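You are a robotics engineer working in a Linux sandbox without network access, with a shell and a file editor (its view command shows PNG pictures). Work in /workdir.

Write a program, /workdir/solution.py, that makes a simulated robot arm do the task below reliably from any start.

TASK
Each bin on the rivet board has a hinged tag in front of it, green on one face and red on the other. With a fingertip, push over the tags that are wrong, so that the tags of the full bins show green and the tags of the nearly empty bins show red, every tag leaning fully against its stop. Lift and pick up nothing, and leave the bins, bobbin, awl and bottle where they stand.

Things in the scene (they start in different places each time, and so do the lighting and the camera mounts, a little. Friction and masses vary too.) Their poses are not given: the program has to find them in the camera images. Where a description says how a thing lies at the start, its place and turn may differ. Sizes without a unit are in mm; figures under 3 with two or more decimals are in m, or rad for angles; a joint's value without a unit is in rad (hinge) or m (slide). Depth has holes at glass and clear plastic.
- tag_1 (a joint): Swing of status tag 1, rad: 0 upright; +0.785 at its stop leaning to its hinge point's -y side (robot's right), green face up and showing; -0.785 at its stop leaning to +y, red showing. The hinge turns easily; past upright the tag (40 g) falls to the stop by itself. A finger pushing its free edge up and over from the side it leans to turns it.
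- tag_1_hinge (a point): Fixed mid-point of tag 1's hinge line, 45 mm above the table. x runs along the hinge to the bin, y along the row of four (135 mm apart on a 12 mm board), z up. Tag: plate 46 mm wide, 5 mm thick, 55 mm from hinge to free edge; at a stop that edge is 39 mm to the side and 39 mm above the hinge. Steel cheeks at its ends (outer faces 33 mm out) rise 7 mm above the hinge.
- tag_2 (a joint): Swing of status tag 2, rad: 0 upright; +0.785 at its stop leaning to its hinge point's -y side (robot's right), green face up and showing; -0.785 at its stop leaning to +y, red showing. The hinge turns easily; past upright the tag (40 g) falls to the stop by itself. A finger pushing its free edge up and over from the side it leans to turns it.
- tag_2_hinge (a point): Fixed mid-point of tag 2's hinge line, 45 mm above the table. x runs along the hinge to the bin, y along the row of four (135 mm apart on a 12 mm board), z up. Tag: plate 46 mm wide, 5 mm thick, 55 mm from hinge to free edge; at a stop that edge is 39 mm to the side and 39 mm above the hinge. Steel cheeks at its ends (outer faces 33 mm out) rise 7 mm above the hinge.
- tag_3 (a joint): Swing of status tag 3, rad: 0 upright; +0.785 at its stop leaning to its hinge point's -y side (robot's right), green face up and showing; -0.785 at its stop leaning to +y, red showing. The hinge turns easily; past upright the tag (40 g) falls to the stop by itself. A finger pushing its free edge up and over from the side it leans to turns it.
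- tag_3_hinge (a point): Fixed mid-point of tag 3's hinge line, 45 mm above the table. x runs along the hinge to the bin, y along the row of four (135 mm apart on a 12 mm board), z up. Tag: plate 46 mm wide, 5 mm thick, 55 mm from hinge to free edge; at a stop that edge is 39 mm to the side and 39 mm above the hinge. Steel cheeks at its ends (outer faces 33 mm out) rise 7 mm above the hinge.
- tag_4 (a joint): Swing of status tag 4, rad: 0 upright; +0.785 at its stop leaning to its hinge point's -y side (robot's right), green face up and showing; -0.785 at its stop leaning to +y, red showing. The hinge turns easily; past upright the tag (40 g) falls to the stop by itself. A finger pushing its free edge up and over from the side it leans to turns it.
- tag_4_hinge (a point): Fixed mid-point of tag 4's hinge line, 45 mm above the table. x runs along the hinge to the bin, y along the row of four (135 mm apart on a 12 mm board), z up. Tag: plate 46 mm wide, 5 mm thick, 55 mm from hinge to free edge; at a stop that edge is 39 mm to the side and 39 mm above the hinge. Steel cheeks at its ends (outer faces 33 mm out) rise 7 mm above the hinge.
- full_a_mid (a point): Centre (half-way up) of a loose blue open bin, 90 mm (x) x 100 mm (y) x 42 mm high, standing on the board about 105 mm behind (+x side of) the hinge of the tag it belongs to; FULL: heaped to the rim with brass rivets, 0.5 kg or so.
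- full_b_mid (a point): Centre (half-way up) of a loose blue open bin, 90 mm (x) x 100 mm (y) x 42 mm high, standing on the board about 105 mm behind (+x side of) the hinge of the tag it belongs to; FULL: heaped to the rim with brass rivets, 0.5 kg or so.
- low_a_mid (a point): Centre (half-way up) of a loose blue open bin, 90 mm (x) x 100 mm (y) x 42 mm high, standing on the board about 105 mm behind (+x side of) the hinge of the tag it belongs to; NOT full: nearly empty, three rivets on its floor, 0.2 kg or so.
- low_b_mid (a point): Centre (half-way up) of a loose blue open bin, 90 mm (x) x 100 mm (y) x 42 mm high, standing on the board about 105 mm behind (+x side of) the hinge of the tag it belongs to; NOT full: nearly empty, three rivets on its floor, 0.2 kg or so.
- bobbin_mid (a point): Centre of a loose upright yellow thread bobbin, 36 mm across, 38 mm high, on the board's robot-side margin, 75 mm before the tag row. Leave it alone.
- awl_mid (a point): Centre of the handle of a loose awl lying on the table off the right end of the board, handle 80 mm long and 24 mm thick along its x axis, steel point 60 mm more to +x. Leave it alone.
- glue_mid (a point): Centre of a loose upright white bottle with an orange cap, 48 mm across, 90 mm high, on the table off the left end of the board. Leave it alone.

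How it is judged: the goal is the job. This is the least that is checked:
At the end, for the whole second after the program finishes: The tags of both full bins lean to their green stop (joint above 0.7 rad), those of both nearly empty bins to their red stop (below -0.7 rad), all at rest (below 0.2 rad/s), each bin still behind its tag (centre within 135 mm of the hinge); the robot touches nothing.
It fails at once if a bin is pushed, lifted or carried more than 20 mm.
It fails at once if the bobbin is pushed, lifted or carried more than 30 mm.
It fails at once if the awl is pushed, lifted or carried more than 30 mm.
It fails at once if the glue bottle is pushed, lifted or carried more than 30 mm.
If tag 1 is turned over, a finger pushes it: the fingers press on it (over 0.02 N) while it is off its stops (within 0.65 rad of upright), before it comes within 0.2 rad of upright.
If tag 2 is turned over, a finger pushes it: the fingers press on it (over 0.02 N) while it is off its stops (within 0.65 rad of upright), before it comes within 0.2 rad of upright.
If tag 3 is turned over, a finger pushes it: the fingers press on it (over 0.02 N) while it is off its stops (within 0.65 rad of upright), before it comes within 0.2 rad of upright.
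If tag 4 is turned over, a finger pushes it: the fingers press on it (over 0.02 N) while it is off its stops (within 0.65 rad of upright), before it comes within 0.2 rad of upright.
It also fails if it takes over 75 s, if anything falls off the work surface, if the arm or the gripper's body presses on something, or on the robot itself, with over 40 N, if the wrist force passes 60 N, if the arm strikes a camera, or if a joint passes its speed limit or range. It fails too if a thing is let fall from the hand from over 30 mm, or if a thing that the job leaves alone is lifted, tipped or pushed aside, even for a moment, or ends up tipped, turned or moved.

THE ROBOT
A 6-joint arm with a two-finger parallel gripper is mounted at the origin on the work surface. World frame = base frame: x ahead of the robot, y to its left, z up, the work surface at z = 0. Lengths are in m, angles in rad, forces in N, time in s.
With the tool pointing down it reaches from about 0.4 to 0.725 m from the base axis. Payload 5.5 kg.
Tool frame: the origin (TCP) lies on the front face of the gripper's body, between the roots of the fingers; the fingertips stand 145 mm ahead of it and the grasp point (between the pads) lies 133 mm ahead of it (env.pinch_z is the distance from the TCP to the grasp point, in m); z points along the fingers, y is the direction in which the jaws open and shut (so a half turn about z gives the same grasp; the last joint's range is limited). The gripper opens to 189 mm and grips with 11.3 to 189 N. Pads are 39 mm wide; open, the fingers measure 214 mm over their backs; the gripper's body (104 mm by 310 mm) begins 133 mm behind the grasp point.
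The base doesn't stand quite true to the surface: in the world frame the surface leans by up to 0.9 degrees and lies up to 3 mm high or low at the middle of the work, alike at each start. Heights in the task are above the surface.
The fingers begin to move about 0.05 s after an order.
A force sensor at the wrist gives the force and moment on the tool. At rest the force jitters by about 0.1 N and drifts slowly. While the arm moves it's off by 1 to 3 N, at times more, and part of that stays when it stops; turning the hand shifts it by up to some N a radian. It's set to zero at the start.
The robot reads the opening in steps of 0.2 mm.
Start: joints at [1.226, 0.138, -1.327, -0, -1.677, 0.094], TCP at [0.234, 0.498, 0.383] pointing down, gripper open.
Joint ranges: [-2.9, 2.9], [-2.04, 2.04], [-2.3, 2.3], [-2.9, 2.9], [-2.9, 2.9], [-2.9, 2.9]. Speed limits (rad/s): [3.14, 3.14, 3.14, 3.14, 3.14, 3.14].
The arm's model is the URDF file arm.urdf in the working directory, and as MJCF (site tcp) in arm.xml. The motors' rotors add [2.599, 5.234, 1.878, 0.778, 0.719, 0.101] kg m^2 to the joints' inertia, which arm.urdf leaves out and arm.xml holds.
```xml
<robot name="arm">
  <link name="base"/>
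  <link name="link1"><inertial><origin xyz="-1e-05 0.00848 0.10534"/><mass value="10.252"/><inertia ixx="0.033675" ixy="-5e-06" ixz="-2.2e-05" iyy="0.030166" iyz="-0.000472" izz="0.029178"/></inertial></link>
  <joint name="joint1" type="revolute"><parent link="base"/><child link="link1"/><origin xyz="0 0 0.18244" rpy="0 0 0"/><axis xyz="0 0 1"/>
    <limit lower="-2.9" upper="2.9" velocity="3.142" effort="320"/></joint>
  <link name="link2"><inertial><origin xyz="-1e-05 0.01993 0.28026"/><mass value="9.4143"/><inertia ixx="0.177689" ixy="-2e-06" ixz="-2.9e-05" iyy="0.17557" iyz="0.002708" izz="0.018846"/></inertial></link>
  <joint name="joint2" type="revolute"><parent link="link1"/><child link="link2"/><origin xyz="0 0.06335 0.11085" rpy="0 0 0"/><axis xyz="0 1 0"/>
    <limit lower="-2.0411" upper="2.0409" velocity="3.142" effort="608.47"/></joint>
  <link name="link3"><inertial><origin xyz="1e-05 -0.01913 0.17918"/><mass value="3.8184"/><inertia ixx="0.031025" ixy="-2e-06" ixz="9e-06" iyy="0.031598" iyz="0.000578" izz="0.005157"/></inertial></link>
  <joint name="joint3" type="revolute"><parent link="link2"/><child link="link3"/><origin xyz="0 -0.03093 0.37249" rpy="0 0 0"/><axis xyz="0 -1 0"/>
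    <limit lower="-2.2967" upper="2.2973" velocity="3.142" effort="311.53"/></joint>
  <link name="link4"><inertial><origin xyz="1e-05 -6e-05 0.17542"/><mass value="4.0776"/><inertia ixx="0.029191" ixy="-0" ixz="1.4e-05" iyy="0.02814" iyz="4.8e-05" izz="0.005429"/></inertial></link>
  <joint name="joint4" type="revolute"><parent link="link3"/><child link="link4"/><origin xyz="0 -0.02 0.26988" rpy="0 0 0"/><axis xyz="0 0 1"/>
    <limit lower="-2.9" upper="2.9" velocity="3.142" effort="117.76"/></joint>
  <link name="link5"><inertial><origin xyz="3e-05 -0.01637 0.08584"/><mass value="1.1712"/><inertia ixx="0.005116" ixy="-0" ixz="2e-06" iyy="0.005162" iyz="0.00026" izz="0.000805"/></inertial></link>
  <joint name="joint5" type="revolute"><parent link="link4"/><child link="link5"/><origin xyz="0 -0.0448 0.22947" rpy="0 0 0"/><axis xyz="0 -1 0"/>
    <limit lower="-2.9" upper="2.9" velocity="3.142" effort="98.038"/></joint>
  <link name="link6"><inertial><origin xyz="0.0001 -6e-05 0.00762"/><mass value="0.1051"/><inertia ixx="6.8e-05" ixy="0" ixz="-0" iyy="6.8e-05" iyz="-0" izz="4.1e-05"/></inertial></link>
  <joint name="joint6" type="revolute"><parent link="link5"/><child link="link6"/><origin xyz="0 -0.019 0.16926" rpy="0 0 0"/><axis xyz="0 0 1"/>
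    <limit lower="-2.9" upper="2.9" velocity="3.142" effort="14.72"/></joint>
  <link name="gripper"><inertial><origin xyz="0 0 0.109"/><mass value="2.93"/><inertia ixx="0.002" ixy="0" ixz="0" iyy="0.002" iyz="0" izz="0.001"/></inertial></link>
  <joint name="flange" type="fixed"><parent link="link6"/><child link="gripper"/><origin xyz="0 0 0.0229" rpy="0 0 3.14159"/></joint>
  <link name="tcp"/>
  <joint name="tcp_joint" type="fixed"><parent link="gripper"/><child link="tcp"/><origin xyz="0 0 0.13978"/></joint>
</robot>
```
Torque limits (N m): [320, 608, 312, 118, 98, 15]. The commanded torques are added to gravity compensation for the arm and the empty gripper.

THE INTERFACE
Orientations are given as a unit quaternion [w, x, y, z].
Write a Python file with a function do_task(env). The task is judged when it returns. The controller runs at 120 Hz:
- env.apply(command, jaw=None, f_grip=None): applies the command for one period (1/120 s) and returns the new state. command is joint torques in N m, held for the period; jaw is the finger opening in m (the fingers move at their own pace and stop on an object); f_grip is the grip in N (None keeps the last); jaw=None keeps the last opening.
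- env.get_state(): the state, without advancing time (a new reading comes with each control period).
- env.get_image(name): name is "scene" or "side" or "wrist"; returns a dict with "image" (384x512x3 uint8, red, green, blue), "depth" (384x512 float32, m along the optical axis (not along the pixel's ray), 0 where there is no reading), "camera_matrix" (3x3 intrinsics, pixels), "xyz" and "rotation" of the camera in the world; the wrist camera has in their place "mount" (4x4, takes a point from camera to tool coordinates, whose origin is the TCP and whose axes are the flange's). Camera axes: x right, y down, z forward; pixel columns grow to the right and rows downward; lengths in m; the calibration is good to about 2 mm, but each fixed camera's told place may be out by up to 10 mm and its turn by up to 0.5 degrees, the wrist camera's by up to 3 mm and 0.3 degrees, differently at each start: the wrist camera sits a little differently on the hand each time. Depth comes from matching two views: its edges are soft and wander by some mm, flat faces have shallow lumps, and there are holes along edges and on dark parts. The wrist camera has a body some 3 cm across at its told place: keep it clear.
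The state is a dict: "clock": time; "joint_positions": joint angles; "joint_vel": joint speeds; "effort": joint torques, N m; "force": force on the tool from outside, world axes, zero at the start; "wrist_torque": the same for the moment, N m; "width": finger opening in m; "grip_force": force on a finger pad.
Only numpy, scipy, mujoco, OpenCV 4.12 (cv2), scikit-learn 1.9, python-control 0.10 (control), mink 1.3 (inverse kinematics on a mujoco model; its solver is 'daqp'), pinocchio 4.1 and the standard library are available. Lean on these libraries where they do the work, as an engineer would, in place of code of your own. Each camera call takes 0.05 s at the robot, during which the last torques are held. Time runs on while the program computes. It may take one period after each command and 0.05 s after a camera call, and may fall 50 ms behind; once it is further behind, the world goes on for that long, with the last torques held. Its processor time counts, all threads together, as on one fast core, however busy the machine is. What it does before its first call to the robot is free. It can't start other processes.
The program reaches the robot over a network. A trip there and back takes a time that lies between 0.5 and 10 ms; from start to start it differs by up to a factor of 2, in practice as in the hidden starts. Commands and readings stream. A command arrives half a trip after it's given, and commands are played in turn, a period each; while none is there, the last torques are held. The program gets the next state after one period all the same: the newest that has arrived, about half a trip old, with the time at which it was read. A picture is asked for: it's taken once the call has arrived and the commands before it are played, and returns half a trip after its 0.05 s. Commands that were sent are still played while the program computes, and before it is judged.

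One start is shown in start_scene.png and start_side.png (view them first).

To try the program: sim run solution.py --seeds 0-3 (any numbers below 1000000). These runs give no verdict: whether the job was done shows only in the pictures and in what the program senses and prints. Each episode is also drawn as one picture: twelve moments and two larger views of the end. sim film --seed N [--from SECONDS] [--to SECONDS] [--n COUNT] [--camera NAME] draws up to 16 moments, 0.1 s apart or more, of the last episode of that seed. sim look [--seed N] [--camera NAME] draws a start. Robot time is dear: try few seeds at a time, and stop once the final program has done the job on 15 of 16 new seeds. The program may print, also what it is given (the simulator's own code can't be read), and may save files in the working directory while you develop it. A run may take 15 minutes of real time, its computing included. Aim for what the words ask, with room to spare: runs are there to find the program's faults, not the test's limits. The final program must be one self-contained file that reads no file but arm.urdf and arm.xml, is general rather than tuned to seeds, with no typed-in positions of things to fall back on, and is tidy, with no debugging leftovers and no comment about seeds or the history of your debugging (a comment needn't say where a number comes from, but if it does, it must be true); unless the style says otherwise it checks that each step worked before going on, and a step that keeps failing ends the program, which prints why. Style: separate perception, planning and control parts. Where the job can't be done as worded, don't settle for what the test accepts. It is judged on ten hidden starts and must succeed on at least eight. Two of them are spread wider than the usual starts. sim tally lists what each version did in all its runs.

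View /workdir/start_scene.png

View /workdir/start_side.png

```bash
cd /workdir; ls -la; cat arm.xml; sim --help; nproc
```

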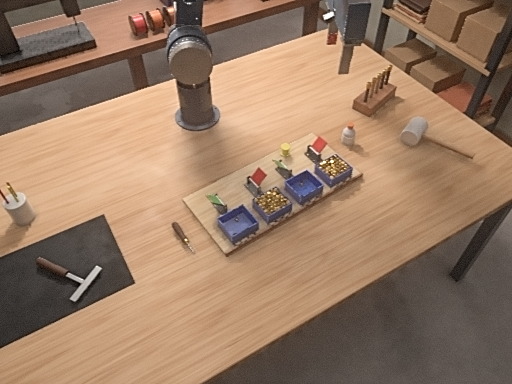

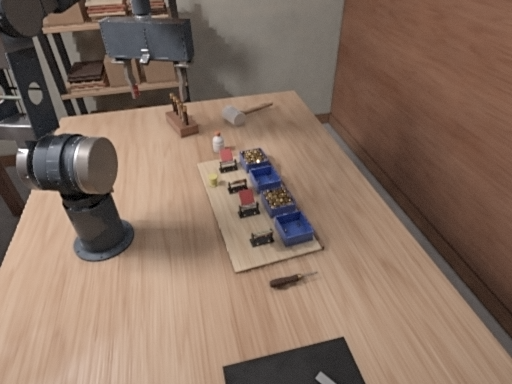

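```text
total 572
drwxr-xr-x  3 agent agent   4096 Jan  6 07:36 .
drwxr-xr-x 23 root  root    4096 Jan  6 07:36 ..
-rw-r--r--  1 agent agent   3053 Jan  1  1970 arm.urdf
-rw-r--r--  1 agent agent   2090 Jan  1  1970 arm.xml
drwxr-xr-x  2 agent agent   4096 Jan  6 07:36 pics
-rw-r--r--  1 agent agent 301269 Jan  1  1970 start_scene.png
-rw-r--r--  1 agent agent 259115 Jan  1  1970 start_side.png
<mujoco model="arm">
  <compiler angle="radian" eulerseq="XYZ"/>
  <worldbody>
    <body name="link1" pos="0 0 0.18244" euler="0 0 0">
      <joint name="joint1" axis="0 0 1" range="-2.9 2.9" armature="2.6"/>
      <inertial pos="-1e-05 0.00848 0.10534" mass="10.252" fullinertia="0.033675 0.030166 0.029178 -5e-06 -2.2e-05 -0.000472"/>
      <body name="link2" pos="0 0.06335 0.11085" euler="0 0 0">
        <joint name="joint2" axis="0 1 0" range="-2.0411 2.0409" armature="5.23"/>
        <inertial pos="-1e-05 0.01993 0.28026" mass="9.4143" fullinertia="0.177689 0.17557 0.018846 -2e-06 -2.9e-05 0.002708"/>
        <body name="link3" pos="0 -0.03093 0.37249" euler="0 0 0">
          <joint name="joint3" axis="0 -1 0" range="-2.2967 2.2973" armature="1.88"/>
          <inertial pos="1e-05 -0.01913 0.17918" mass="3.8184" fullinertia="0.031025 0.031598 0.005157 -2e-06 9e-06 0.000578"/>
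          <body name="link4" pos="0 -0.02 0.26988" euler="0 0 0">
            <joint name="joint4" axis="0 0 1" range="-2.9 2.9" armature="0.778"/>
            <inertial pos="1e-05 -6e-05 0.17542" mass="4.0776" fullinertia="0.029191 0.02814 0.005429 -0 1.4e-05 4.8e-05"/>
            <body name="link5" pos="0 -0.0448 0.22947" euler="0 0 0">
              <joint name="joint5" axis="0 -1 0" range="-2.9 2.9" armature="0.719"/>
              <inertial pos="3e-05 -0.01637 0.08584" mass="1.1712" fullinertia="0.005116 0.005162 0.000805 -0 2e-06 0.00026"/>
              <body name="link6" pos="0 -0.019 0.16926" euler="0 0 0">
                <joint name="joint6" axis="0 0 1" range="-2.9 2.9" armature="0.101"/>
                <inertial pos="0.0001 -6e-05 0.00762" mass="0.1051" fullinertia="6.8e-05 6.8e-05 4.1e-05 0 -0 -0"/>
                <body name="gripper" pos="0 0 0.0229" euler="0 0 3.14159">
                  <inertial pos="0 0 0.109" mass="2.93" diaginertia="0.002 0.002 0.001"/>
                  <site name="tcp" pos="0 0 0.13978"/>
                </body>
              </body>
            </body>
          </body>
        </body>
      </body>
    </body>
  </worldbody>
</mujoco>usage: sim [-h] {run,look,film,tally} ...

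positional arguments:
  {run,look,film,tally}

options:
  -h, --help            show this help message and exit
4
```

```bash
cd /workdir; sim run --help; sim look --help; sim film --help; mkdir -p dev; cat > dev/grab.py <<'E'
import numpy as np, pickle
def do_task(env):
    s=env.get_state(); print(s, env.pinch_z, [a for a in dir(env) if not a.startswith('_')])
    d={n:env.get_image(n) for n in ("scene","side","wrist")}
    for n in d: print(n,{k:v for k,v in d[n].items() if k not in('image','depth')})
    d['s']=env.get_state()
    print(d['s'])
    pickle.dump(d,open('/workdir/dev/grab.pkl','wb'))
E
sim run dev/grab.py --seeds 0; for s in 1 2 3 4 5 6; do sim look --seed $s; done; sim look --seed 0 --camera wrist; ls pics
```

```text
usage: sim run [-h] [--seeds SEEDS] [--film] program

positional arguments:
  program

options:
  -h, --help     show this help message and exit
  --seeds SEEDS
  --film
usage: sim look [-h] [--seed SEED] [--camera CAMERA]

options:
  -h, --help       show this help message and exit
  --seed SEED
  --camera CAMERA
usage: sim film [-h] [--seed SEED] [--from START] [--to STOP] [--n N]
                [--camera CAMERA]

options:
  -h, --help       show this help message and exit
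  --seed SEED
  --from START
  --to STOP
  --n N
  --camera CAMERA
seed 0: ran (1.45 s)
  peaks (forces smoothed over 0.04 s; joint_speed as a share of its limit): {'wrist_N': 0.27, 'joint_speed': 0.0}
  printed:
    {'clock': 0.0, 'joint_positions': array([ 1.22560000e+00,  1.37993119e-01, -1.32780863e+00,  1.13766344e-04,
           -1.67669972e+00,  9.35948078e-02]), 'joint_vel': array([ 3.39910186e-04, -1.96603611e-04, -6.85293723e-04, -2.83643075e-04,
           -5.66304227e-04, -2.11244377e-05]), 'effort': array([-2.48073747e-01, -5.39005154e+01,  4.42574903e+01, -2.65125517e+00,
           -1.01355895e-02,  4.25294218e-03]), 'force': array([0., 0., 0.]), 'wrist_torque': array([-4.66278027e-05, -6.56068080e-04,  3.96862405e-04]), 'grip_force': 0.0, 'width': 0.188496} 0.1331 ['PlanningError', 'apply', 'get_image', 'get_state', 'pinch_z']
    scene {'camera_matrix': array([[436.87138649,   0.        , 256.79548246],
           [  0.        , 436.87138649, 186.4922639 ],
           [  0.        ,   0.        ,   1.        ]]), 'xyz': array([ 1.30844676, -0.51406117,  1.15752013]), 'rotation': array([-0.3104704 ,  0.81454045,  0.4586298 , -0.17259978])}
    side {'camera_matrix': array([[350.27150237,   0.        , 254.69269807],
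           [  0.        , 350.27150237, 194.14046256],
           [  0.        ,   0.        ,   1.        ]]), 'xyz': array([ 0.31606291, -0.86961667,  0.798007  ]), 'rotation': array([-0.4170079 ,  0.90287806, -0.09513126,  0.04319323])}
    wrist {'camera_matrix': array([[301.09738526,   0.        , 258.65839073],
           [  0.        , 301.09738526, 188.40626535],
           [  0.        ,   0.        ,   1.        ]]), 'mount': array([[ 7.21415409e-04, -9.63043977e-01, -2.69343236e-01,
             9.81364893e-02],
           [ 9.99999736e-01,  6.72588068e-04,  2.73566667e-04,
            -2.23123731e-02],
           [-8.22996838e-05, -2.69343362e-01,  9.63044208e-01,
            -9.94196198e-02],
           [ 0.00000000e+00,  0.00000000e+00,  0.00000000e+00,
             1.00000000e+00]])}
    {'clock': 0.15, 'joint_positions': array([ 1.22560029e+00,  1.37990370e-01, -1.32780888e+00,  1.12853479e-04,
           -1.67670374e+00,  9.35969406e-02]), 'joint_vel': array([ 1.06061859e-04, -9.72449633e-05, -3.40982730e-04,  2.51650863e-04,
            5.66090814e-04, -5.21860661e-04]), 'effort': array([-2.82636706e-01, -5.45546964e+01,  4.49001575e+01, -2.62499441e+00,
           -5.90536880e-03,  1.62844125e-03]), 'force': array([0.0016406 , 0.10146732, 0.22997768]), 'wrist_torque': array([ 0.00692261,  0.00965624, -0.00117793]), 'grip_force': 0.0, 'width': 0.188496}
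1 run
picture: /workdir/pics/look_1.png
picture: /workdir/pics/look_2.png
picture: /workdir/pics/look_3.png
picture: /workdir/pics/look_4.png
picture: /workdir/pics/look_5.png
picture: /workdir/pics/look_6.png
picture: /workdir/pics/look_7.png
look_1.png
look_2.png
look_3.png
look_4.png
look_5.png
look_6.png
look_7.png
```

```bash
cd /workdir; python -c "
import cv2,numpy as np
ims=[cv2.imread(f'pics/look_{i}.png') for i in range(1,8)]
print([i.shape for i in ims])
cv2.imwrite('dev/m.png',np.vstack([np.hstack(ims[:3]),np.hstack(ims[3:6])]))
"
```

View /workdir/dev/m.png

View /workdir/pics/look_7.png

```text
[(384, 512, 3), (384, 512, 3), (384, 512, 3), (384, 512, 3), (384, 512, 3), (384, 512, 3), (384, 512, 3)]
```

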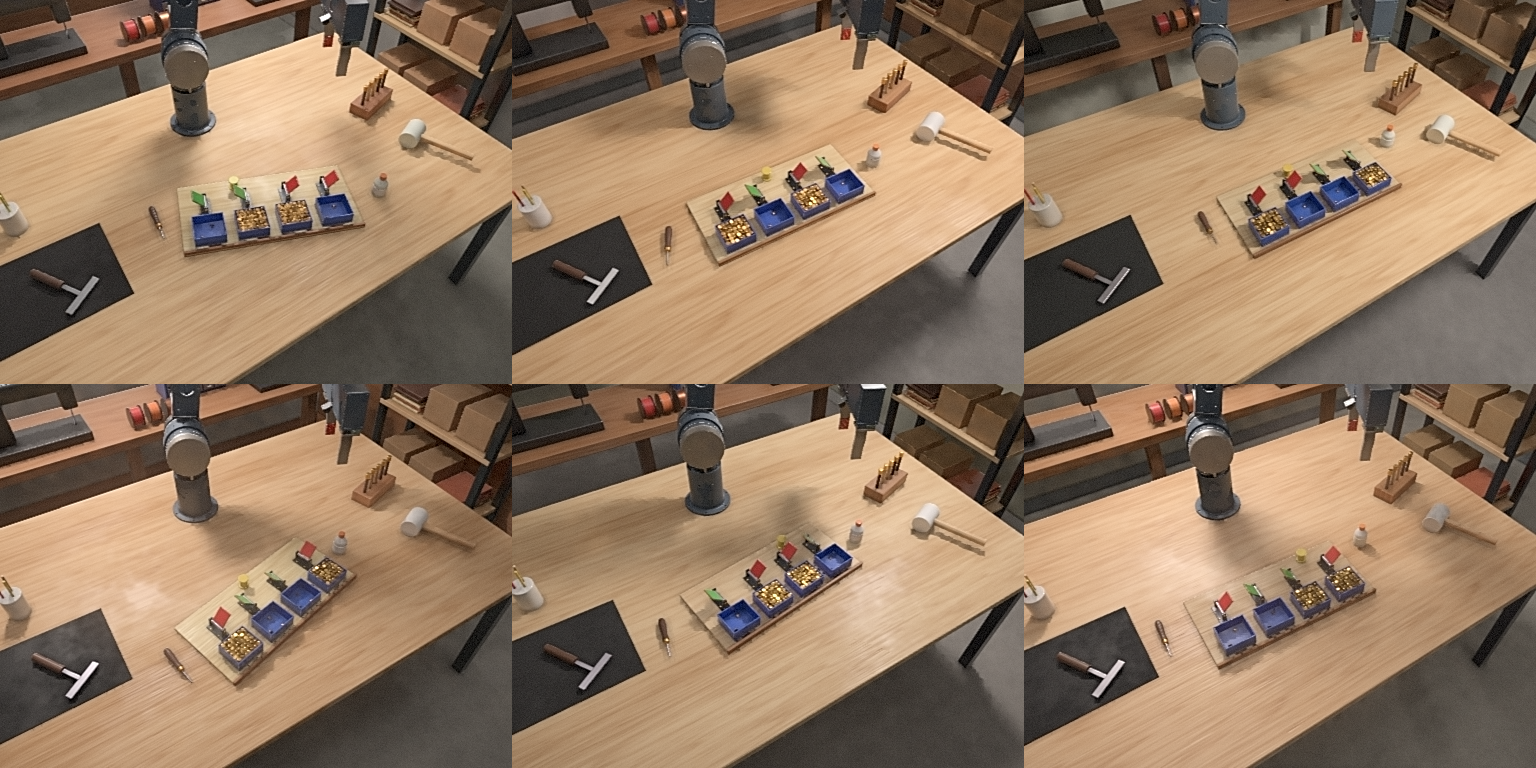

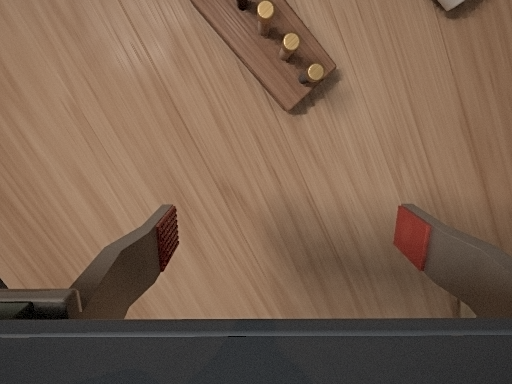

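```bash
cd /workdir; cat > dev/a.py <<'E'
import pickle,numpy as np,cv2,mujoco
from scipy.spatial.transform import Rotation as R
np.set_printoptions(precision=4,suppress=True)
d=pickle.load(open('dev/grab.pkl','rb'))
m=mujoco.MjModel.from_xml_path('arm.xml');D=mujoco.MjData(m);D.qpos[:]=d['s']['joint_positions'];mujoco.mj_forward(m,D)
print(D.site_xpos,D.site_xmat.reshape(3,3),D.qfrc_bias)
def cloud(f):
    K=f['camera_matrix'];v,u=np.mgrid[:384,:512];z=f['depth']
    return np.dstack([(u-K[0,2])/K[0,0]*z,(v-K[1,2])/K[1,1]*z,z])
rows=[]
for n in('scene','side'):
    f=d[n];P=cloud(f)@R.from_quat(f['rotation'],scalar_first=True).as_matrix().T+f['xyz']
    h=cv2.applyColorMap(np.clip((P[...,2]+.02)/.12*255,0,255).astype('u1'),cv2.COLORMAP_JET);h[f['depth']==0]=0
    hsv=cv2.cvtColor(f['image'],cv2.COLOR_RGB2HSV)
    b=(hsv[...,0]>100)&(hsv[...,0]<130)&(hsv[...,1]>90)&(f['depth']>0)&(abs(P[...,2]-.03)<.05)
    print(n,b.sum(),np.percentile(P[b],[2,50,98],axis=0))
    im=f['image'][...,::-1].copy();im[b]=255,255,0
    rows.append(np.hstack([im,h]))
f=d['wrist'];P=cloud(f)@f['mount'][:3,:3].T+f['mount'][:3,3]
h=cv2.applyColorMap(np.clip((P[...,2])/.45*255,0,255).astype('u1'),cv2.COLORMAP_JET);h[f['depth']==0]=0
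rows.append(np.hstack([f['image'][...,::-1],h]))
cv2.imwrite('dev/m.png',np.vstack(rows))
E
python dev/a.py
```

View /workdir/dev/m.png

```text
[[0.2336 0.4979 0.3826]] [[ 0.4248  0.9053 -0.0004]
 [ 0.9053 -0.4248 -0.0008]
 [-0.0009 -0.     -1.    ]] [  0.     -54.5141  44.8716  -2.5894  -0.0094   0.    ]
scene 1040 [[ 0.5328 -0.2405  0.0212]
 [ 0.5719 -0.1667  0.0303]
 [ 0.6372 -0.0243  0.0573]]
side 1534 [[ 0.5521 -0.2582  0.0038]
 [ 0.6049 -0.1357  0.0196]
 [ 0.6588  0.0086  0.042 ]]
```

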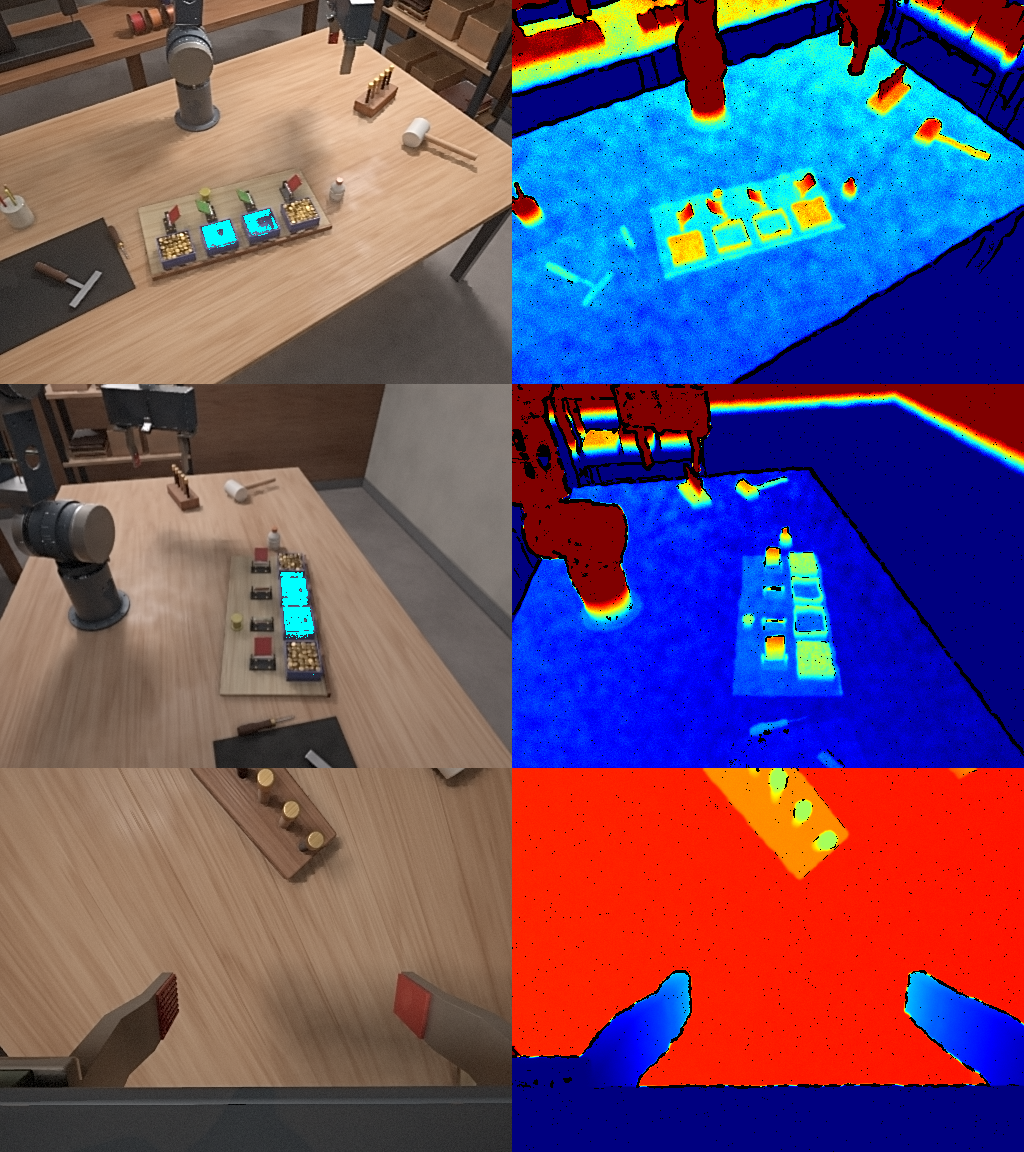

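```bash
cd /workdir; cat > dev/ctl.py <<'E'
import os
import cv2, mink, mujoco
import numpy as np
from scipy.interpolate import CubicSpline
from scipy.spatial.transform import Rotation
DT=1/120
class Kin:
    def __init__(s):
        s.model=mujoco.MjModel.from_xml_path('arm.xml'); s.model.opt.gravity[:]=0
        s.data=mujoco.MjData(s.model); s.cfg=mink.Configuration(s.model)
        s.task=mink.FrameTask('tcp','site',1.0,1.0,lm_damping=1e-3)
        s.limits=[mink.ConfigurationLimit(s.model)]
    def fk(s,q):
        s.cfg.update(q); return s.cfg.get_transform_frame_to_world('tcp','site').as_matrix()
    def ik(s,T,q):
        s.cfg.update(q); s.task.set_target(mink.SE3.from_matrix(T))
        for i in range(50):
            if np.linalg.norm(s.task.compute_error(s.cfg))<1e-4: return s.cfg.q.copy()
            s.cfg.integrate_inplace(mink.solve_ik(s.cfg,[s.task],1.0,'daqp',damping=1e-4,limits=s.limits),1.0)
        raise RuntimeError('ik')
    def tau(s,q,v,a):
        d=s.data; d.qpos[:]=q; d.qvel[:]=v; d.qacc[:]=a
        mujoco.mj_inverse(s.model,d); return d.qfrc_inverse.copy()
def pose(p,yaw):
    T=np.eye(4); T[:3,:3]=Rotation.from_euler('xz',[np.pi,yaw]).as_matrix(); T[:3,3]=p; return T
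LOG=[]
class Arm:
    def __init__(s,env,k):
        s.env=env;s.k=k;s.s=env.get_state();s.q=s.s['joint_positions'].copy();s.I=np.zeros(6)
    def step(s,q,v,a):
        st=s.s;e=q-st['joint_positions'];s.I+=e*DT
        t=s.k.tau(st['joint_positions'],st['joint_vel'],a+300*e+30*(v-st['joint_vel'])+1200*s.I)
        LOG.append(np.r_[st['clock'],q,v,a,st['joint_positions'],st['joint_vel'],t,st['force'],st['width']])
        s.s=s.env.apply(t,jaw=0.0,f_grip=20)
    def move(s,q1,T,hold=.4):
        q0=s.q;n=int(T/DT)
        for i in range(n):
            u=i/n;s.step(q0+(q1-q0)*(10*u**3-15*u**4+6*u**5),(q1-q0)*30*(u-u*u)**2/T,(q1-q0)*(60*u-180*u*u+120*u**3)/T/T)
        s.q=q1
        for i in range(int(hold/DT)): s.step(q1,0*q1,0*q1)
def do_task(env):
    import pickle
    k=Kin();a=Arm(env,k);out=[]
    for p,T in(((.48,-.1,.36),2.5),((.46,-.1,.29),1),((.44,.05,.27),1.2),((.44,-.25,.27),1.6)):
        a.move(k.ik(pose(p,0.1),a.q),T,.6)
        d={n:env.get_image(n) for n in('wrist','side','scene')};a.s=d['s']=env.get_state();d['T']=k.fk(a.s['joint_positions']);out.append(d)
        print(d['T'][:3,3]-p,a.q,a.s['width'],a.s['force'],a.s['clock'])
    pickle.dump((out,np.array(LOG)),open('dev/g2.pkl','wb'))
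E
sim run dev/ctl.py --seeds 0; cat > dev/b.py <<'E'
import pickle,numpy as np,cv2
np.set_printoptions(precision=4,suppress=True,linewidth=150)
out,L=pickle.load(open('dev/g2.pkl','rb'))
def cloud(f):
    K=f['camera_matrix'];v,u=np.mgrid[:384,:512];z=f['depth']
    return np.dstack([(u-K[0,2])/K[0,0]*z,(v-K[1,2])/K[1,1]*z,z])
rows=[]
for d in out:
    f=d['wrist'];T=d['T']@f['mount'];P=cloud(f)@T[:3,:3].T+T[:3,3]
    h=cv2.applyColorMap(np.clip((P[...,2]+.01)/.11*255,0,255).astype('u1'),cv2.COLORMAP_JET);h[f['depth']==0]=0
    rows.append(np.hstack([f['image'][...,::-1],h,d['side']['image'][...,::-1]]))
cv2.imwrite('dev/m.png',np.vstack(rows))
print(np.c_[L[:,0],(L[:,1:7]-L[:,19:25])*1e3,L[:,31:37]][::20].round(2))
E
python dev/b.py
```

View /workdir/dev/m.png

```text
seed 0: ran (10.61 s)
  peaks (forces smoothed over 0.04 s; joint_speed as a share of its limit): {'wrist_N': 3.14, 'joint_speed': 0.32}
  printed:
    [-0.00015535 -0.00041911 -0.00011154] [-1.00410775e-01 -2.96691196e-02 -1.54772552e+00 -6.09542159e-08
     -1.62353606e+00 -2.00408105e-01] 0.000374 [ 0.82004553 -0.56434049  0.20673378] 3.25
    [-2.87859189e-04 -8.69888756e-06 -7.20130504e-04] [-1.04695986e-01 -7.95349206e-02 -1.73593525e+00 -4.52550279e-07
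     -1.48519005e+00 -2.04693272e-01] 0.000374 [ 0.76312693 -0.46123893  0.32309914] 5.0
    [-0.00025886  0.00046883 -0.00028693] [ 2.29440279e-01 -1.50745610e-01 -1.84121508e+00 -2.21798382e-07
     -1.45112294e+00  1.29443077e-01] 0.000374 [ 0.7819857  -0.54192824  0.11705626] 6.9583
    [-3.38134495e-04 -5.50030691e-04  1.82719795e-05] [-4.14991004e-01  2.19727505e-02 -1.67683934e+00 -1.95701728e-08
     -1.44278047e+00 -5.14988347e-01] 0.000374 [ 0.75354924 -0.78849574  0.29554349] 9.3083
seed 0 drawn, picture: /workdir/pics/film_2_0.png
1 run
[[  0.     0.     0.     0.     0.     0.     0.    -0.05   0.02   0.07   0.     0.02   0.  ]
 [  0.17  -3.33  -0.45  -0.59  -0.01   0.14  -0.79 -16.66  -2.83  -1.62  -1.73  -0.22  -0.08]
 [  0.33  -5.43  -3.22  -4.22  -0.03   1.02  -5.65 -19.01 -15.31  -7.08  -1.99  -0.51  -0.4 ]
 [  0.5   -3.17  -8.39 -12.73  -0.03   3.07 -14.67 -19.99 -28.58 -22.5   -1.85  -0.87  -0.8 ]
 [  0.67  -1.73  -7.02 -15.98  -0.03   6.46 -10.27 -20.7  -26.03 -26.65  -1.73   0.97  -0.76]
 [  0.83  -1.33  -3.08  -8.01  -0.04  11.13  -4.04 -20.56 -26.24 -25.28  -1.71   4.28  -0.75]
 [  1.    -1.16  -0.9   -2.42  -0.04   8.55  -1.08 -19.58 -26.77 -25.15  -1.65   3.47  -0.75]
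 [  1.17  -0.89  -0.07  -0.14  -0.05   3.08  -0.28 -17.89 -26.52 -25.34  -1.45   3.26  -0.75]
 [  1.33  -0.59   0.11   0.42  -0.06   0.54  -0.14 -15.73 -25.92 -25.27  -1.23   3.31  -0.74]
 [  1.5   -0.3    0.16   0.49  -0.06  -0.15   0.01 -13.53 -25.52 -24.88  -1.01   3.44  -0.73]
 [  1.67   0.1    0.23   0.52  -0.06  -0.26   0.28 -11.28 -24.52 -24.52  -0.82   3.57  -0.71]
 [  1.83   0.48   0.29   0.6   -0.07  -0.28   0.57  -9.3  -23.73 -24.02  -0.64   3.7   -0.69]
 [  2.     0.83   0.32   0.61  -0.08  -0.31   0.81  -7.88 -22.84 -23.63  -0.52   3.76  -0.67]
 [  2.17   1.09   0.32   0.66  -0.09  -0.31   0.93  -7.29 -22.68 -23.22  -0.51   3.82  -0.65]
 [  2.33   1.12   0.3    0.54  -0.1   -0.31   0.93  -8.15 -22.82 -23.09  -0.61   3.76  -0.64]
 [  2.5    0.96   0.23   0.44  -0.11  -0.26   0.81 -10.53 -22.87 -23.33  -0.9    3.73  -0.64]
 [  2.67   0.96   0.24   0.44  -0.11  -0.26   0.8   -9.78 -22.72 -22.95  -0.86   3.71  -0.62]
 [  2.83   0.96   0.23   0.44  -0.11  -0.26   0.81  -8.84 -22.4  -22.76  -0.78   3.68  -0.61]
 [  3.     0.96   0.24   0.44  -0.11  -0.26   0.81  -8.   -22.25 -22.39  -0.72   3.67  -0.59]
 [  3.32   0.95   0.1   -0.06  -0.11   0.11   0.79  -7.05 -22.83 -27.06  -0.53   4.31  -0.58]
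 [  3.48   0.59  -0.53  -1.31  -0.11   0.91   0.44  -7.43 -24.16 -28.71  -0.54   4.42  -0.59]
 [  3.65  -0.4   -0.67  -1.59  -0.11   1.39  -0.56  -9.04 -24.1  -28.54  -0.71   4.39  -0.63]
 [  3.82  -1.71  -0.52  -1.21  -0.11   1.49  -1.87 -11.71 -23.72 -25.69  -1.09   4.02  -0.69]
 [  3.98  -2.02  -0.08   0.14  -0.12   0.56  -2.96 -11.14 -22.94 -22.07  -1.17   3.64  -0.76]
 [  4.15  -0.28   0.47   1.57  -0.11  -0.84  -0.45 -10.68 -22.41 -21.12  -1.14   3.48  -0.64]
 [  4.32   0.14   0.64   1.97  -0.11  -1.4    1.57 -10.88 -22.57 -22.95  -1.14   3.71  -0.64]
 [  4.48   0.16   0.64   1.97  -0.11  -1.4    1.58 -10.82 -22.16 -21.55  -1.2    3.53  -0.61]
 [  4.65   0.16   0.64   1.97  -0.11  -1.4    1.58 -10.64 -21.79 -20.12  -1.24   3.41  -0.58]
 [  4.82   0.16   0.64   1.97  -0.11  -1.4    1.57 -10.52 -21.3  -18.85  -1.28   3.26  -0.55]
 [  5.13   4.02  -0.17   0.76  -0.11  -1.01   5.43  11.52 -26.79 -22.02   1.03   3.33  -0.03]
 [  5.3   12.66  -0.76  -3.44  -0.07   1.95  28.66  21.32 -25.43 -26.02   2.2    4.24   1.06]
 [  5.47   7.43  -0.48  -2.38  -0.1    1.53  24.97  17.   -24.96 -25.9    1.7    3.72   1.  ]
 [  5.63   2.72  -0.24  -0.99  -0.12   0.61  11.41  12.76 -23.38 -25.02   1.23   3.69   0.88]
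 [  5.8    0.6    0.04  -0.02  -0.13   0.09   2.27   8.84 -21.8  -23.91   0.76   3.68   0.73]
 [  5.97  -0.45   0.29   0.63  -0.14  -0.25  -2.46   6.52 -20.69 -22.87   0.48   3.68   0.61]
 [  6.13  -1.04   0.4    0.92  -0.12  -0.43  -4.33   8.35 -21.34 -22.86   0.63   3.7    0.59]
 [  6.3   -1.08   0.38   0.9   -0.11  -0.43  -4.38  10.44 -22.07 -22.78   0.81   3.72   0.57]
 [  6.47  -1.08   0.38   0.91  -0.11  -0.44  -4.37   9.45 -21.58 -22.3    0.7    3.67   0.49]
 [  6.63  -1.08   0.38   0.9   -0.11  -0.44  -4.37   8.55 -21.04 -21.74   0.57   3.63   0.4 ]
 [  6.96  -1.09   0.38   0.9   -0.11  -0.44  -4.37   7.59 -20.72 -21.04   0.44   3.59   0.3 ]
 [  7.12  -7.02   2.04   2.48  -0.14  -0.36 -10.56 -18.09  -6.75 -16.41  -2.23   3.96  -0.44]
 [  7.29 -10.8   11.42  11.48  -0.13  -3.07 -25.9  -21.09  31.34  -1.16  -2.65   3.85  -1.05]
 [  7.46  -5.42  15.13  28.39  -0.14  -9.78 -18.13 -19.98  27.72  31.18  -3.55   3.71  -1.05]
 [  7.62  -2.     8.38  21.41  -0.13  -9.22  -8.81 -18.66  25.09  26.37  -3.37   2.36  -1.04]
 [  7.79  -0.41   2.78   8.29  -0.11  -7.62  -3.48 -15.38  23.86  24.19  -2.98   1.04  -0.98]
 [  7.96   0.43   0.53   1.97  -0.09  -6.07  -0.39 -11.45  22.56  23.78  -2.56   0.19  -0.87]
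 [  8.12   0.93  -0.08   0.09  -0.08  -4.82   2.03  -7.68  21.44  23.43  -2.17  -0.49  -0.73]
 [  8.29   1.31  -0.26  -0.32  -0.08  -4.06   3.94  -5.82  21.04  23.12  -1.96  -1.15  -0.61]
 [  8.46   1.44  -0.32  -0.4   -0.1   -3.77   4.76  -7.5   21.79  23.09  -2.14  -1.88  -0.58]
 [  8.62   1.34  -0.31  -0.36  -0.11  -3.76   4.54 -10.18  22.98  23.07  -2.45  -2.6   -0.58]
 [  8.79   1.34  -0.31  -0.36  -0.11  -3.76   4.55  -8.93  22.49  22.6   -2.32  -3.38  -0.48]
 [  8.96   1.34  -0.31  -0.36  -0.11  -3.76   4.55  -7.75  22.05  22.18  -2.24  -4.14  -0.39]
 [  9.12   1.34  -0.31  -0.36  -0.11  -2.31   4.54  -6.44  21.61  22.16  -2.11  -3.72  -0.3 ]]
```

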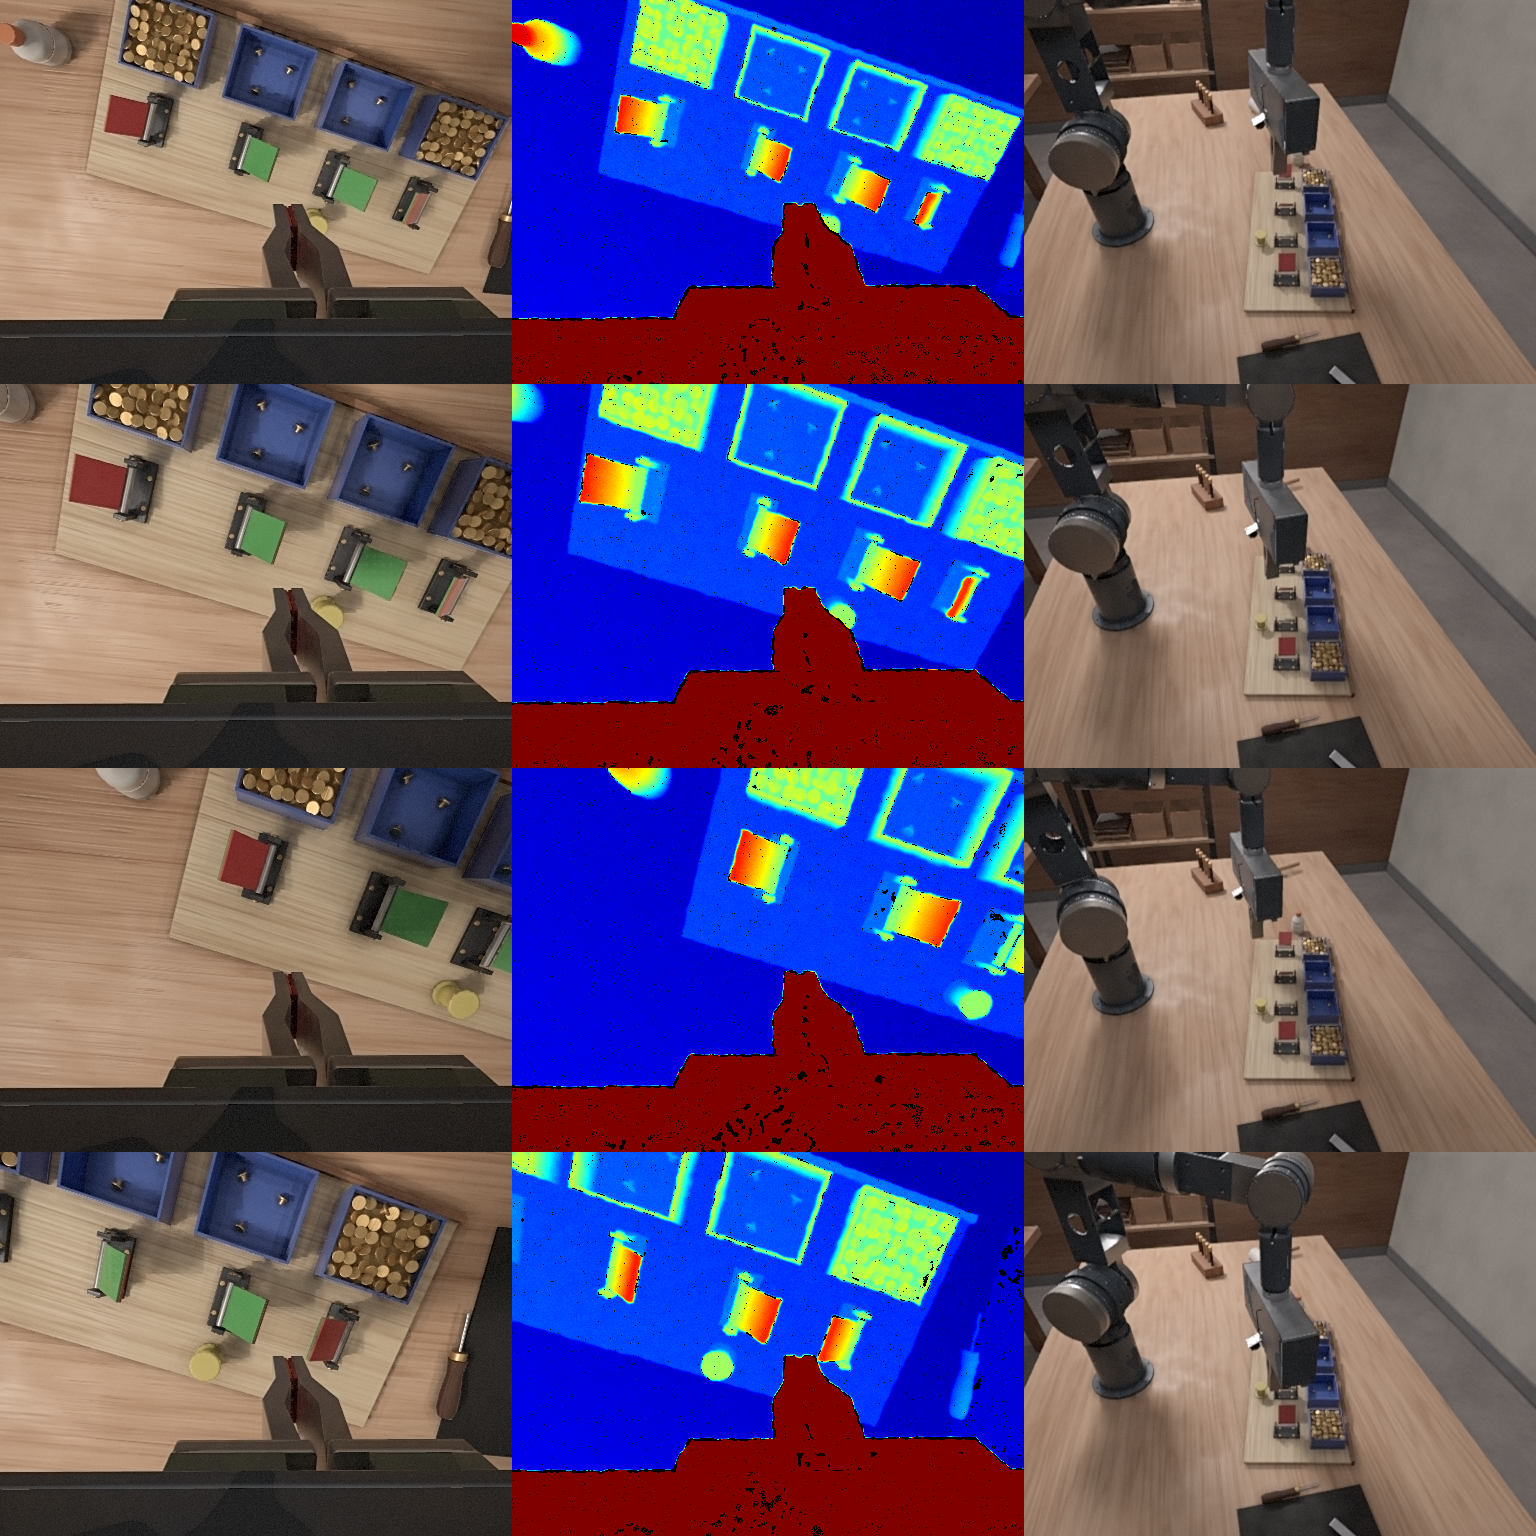

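```bash
cd /workdir; cat > dev/c.py <<'E'
import pickle,numpy as np,cv2,sys
sys.path.insert(0,'dev')
from ctl import Kin
np.set_printoptions(precision=4,suppress=True,linewidth=150)
out,L=pickle.load(open('dev/g2.pkl','rb'))
k=Kin()
from scipy.signal import savgol_filter
q,v,t=L[:,19:25],L[:,25:31],L[:,31:37]
a=savgol_filter(v,9,2,deriv=1,delta=1/120,axis=0)
r=t-np.array([k.tau(*x) for x in zip(q,v,a)])
for j in range(6):
    for sg in(1,-1):
        m=sg*v[:,j]>.02
        if m.sum()>10: print(j,sg,m.sum(),np.polyfit(v[m,j],r[m,j],1),abs(v[m,j]).max())
M=np.array([k.tau(q[-1],0*q[0],e) for e in np.eye(6)]);print(M)
print(v[-30:].std(0), np.unique(np.diff(L[:,0]).round(4)))
def cloud(f):
    K=f['camera_matrix'];v,u=np.mgrid[:384,:512];z=f['depth']
    return np.dstack([(u-K[0,2])/K[0,0]*z,(v-K[1,2])/K[1,1]*z,z])
PP=[]
for d in out:
    f=d['wrist'];T=f['mount'];P=(cloud(f)@T[:3,:3].T+T[:3,3])[f['depth']>0];PP.append(P[(P[:,2]<.16)&(abs(P[:,1])<.06)&(P[:,0]<.03)&(P[:,0]>-.03)])
P=np.vstack(PP)
for z in np.arange(.155,.03,-.005):
    m=abs(P[:,2]-z)<.0025
    if m.sum()>5: print(round(z,3),m.sum(),np.percentile(P[m,1],[1,99]),np.percentile(P[m,0],[5,50,95]))
im=out[2]['wrist']['image'][...,::-1]
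cv2.imwrite('dev/m.png',np.hstack([cv2.resize(im[40:330,200:460],None,fx=3,fy=3,interpolation=cv2.INTER_CUBIC),cv2.resize(out[3]['wrist']['image'][40:330,80:380,::-1],None,fx=3,fy=3,interpolation=cv2.INTER_CUBIC)]))
E
python dev/c.py
```

View /workdir/dev/m.png

```text
0 1 117 [ 5.3296 11.405 ] 0.5437402642552649
0 -1 432 [  6.087  -11.2396] 0.9921160048238459
1 1 135 [ 8.5228 23.2148] 0.23605226411561334
1 -1 403 [ 17.8979 -22.5164] 0.12766116933603955
2 1 120 [ 8.1906 23.6472] 0.2745825411754991
2 -1 412 [  9.4384 -23.4287] 0.3541941989523352
4 1 343 [1.9042 3.7355] 0.2588263156701436
5 1 109 [0.4418 0.6574] 0.5980255966571609
5 -1 393 [ 0.4575 -0.6513] 0.776847416983737
[[ 4.8139 -0.2364  0.061   0.498   0.0514 -0.001 ]
 [-0.2364  9.1707 -1.9003  0.1304  0.0234 -0.    ]
 [ 0.061  -1.9003  4.334  -0.1408  0.3496 -0.    ]
 [ 0.498   0.1304 -0.1408  1.0803 -0.0083  0.0001]
 [ 0.0514  0.0234  0.3496 -0.0083  1.0039 -0.    ]
 [-0.001  -0.     -0.      0.0001 -0.      0.102 ]]
[0.0004 0.0004 0.0003 0.0003 0.01   0.0003] [0.0083 0.0084 0.1583 0.1666]
0.155 26 [-0.0102  0.0208] [-0.0022  0.0106  0.0129]
0.15 45 [-0.0201  0.0208] [-0.009   0.0127  0.0144]
0.145 51 [-0.0154  0.0189] [-0.0038  0.0137  0.0157]
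0.14 133 [-0.0109  0.0479] [-0.0005  0.016   0.0169]
0.135 227 [-0.0111  0.0177] [0.0041 0.0164 0.0172]
0.13 253 [-0.011   0.0174] [0.0121 0.0165 0.0172]
0.125 272 [-0.0111  0.03  ] [0.0064 0.0167 0.0174]
0.12 307 [-0.0112  0.0268] [0.0098 0.0167 0.0176]
0.115 330 [-0.0114  0.0183] [0.0117 0.0169 0.0176]
0.11 366 [-0.0144  0.0158] [0.0087 0.0167 0.0176]
0.105 402 [-0.0138  0.0298] [0.0102 0.0166 0.0175]
0.1 780 [-0.0129  0.0177] [-0.013   0.0147  0.0172]
0.095 1040 [-0.0116  0.0251] [-0.0151  0.0086  0.0172]
0.09 733 [-0.0152  0.0341] [-0.0161  0.0149  0.0173]
0.085 997 [-0.0167  0.0255] [-0.0143  0.0128  0.0172]
0.08 1263 [-0.02    0.0236] [-0.0162  0.0105  0.0172]
0.075 1316 [-0.0201  0.0245] [-0.0143  0.0123  0.0173]
0.07 1422 [-0.0201  0.0271] [-0.0113  0.0143  0.0172]
0.065 1424 [-0.0196  0.026 ] [-0.0089  0.0147  0.0171]
0.06 1174 [-0.0197  0.0267] [-0.0083  0.0162  0.0171]
0.055 1073 [-0.0203  0.0279] [-0.0053  0.0163  0.0172]
0.05 1021 [-0.0198  0.026 ] [-0.0032  0.0165  0.0172]
0.045 1111 [-0.0193  0.0251] [-0.0002  0.0167  0.0174]
0.04 1280 [-0.0213  0.0247] [0.0018 0.0167 0.0176]
0.035 1375 [-0.018   0.0225] [-0.0034  0.0167  0.0175]
```

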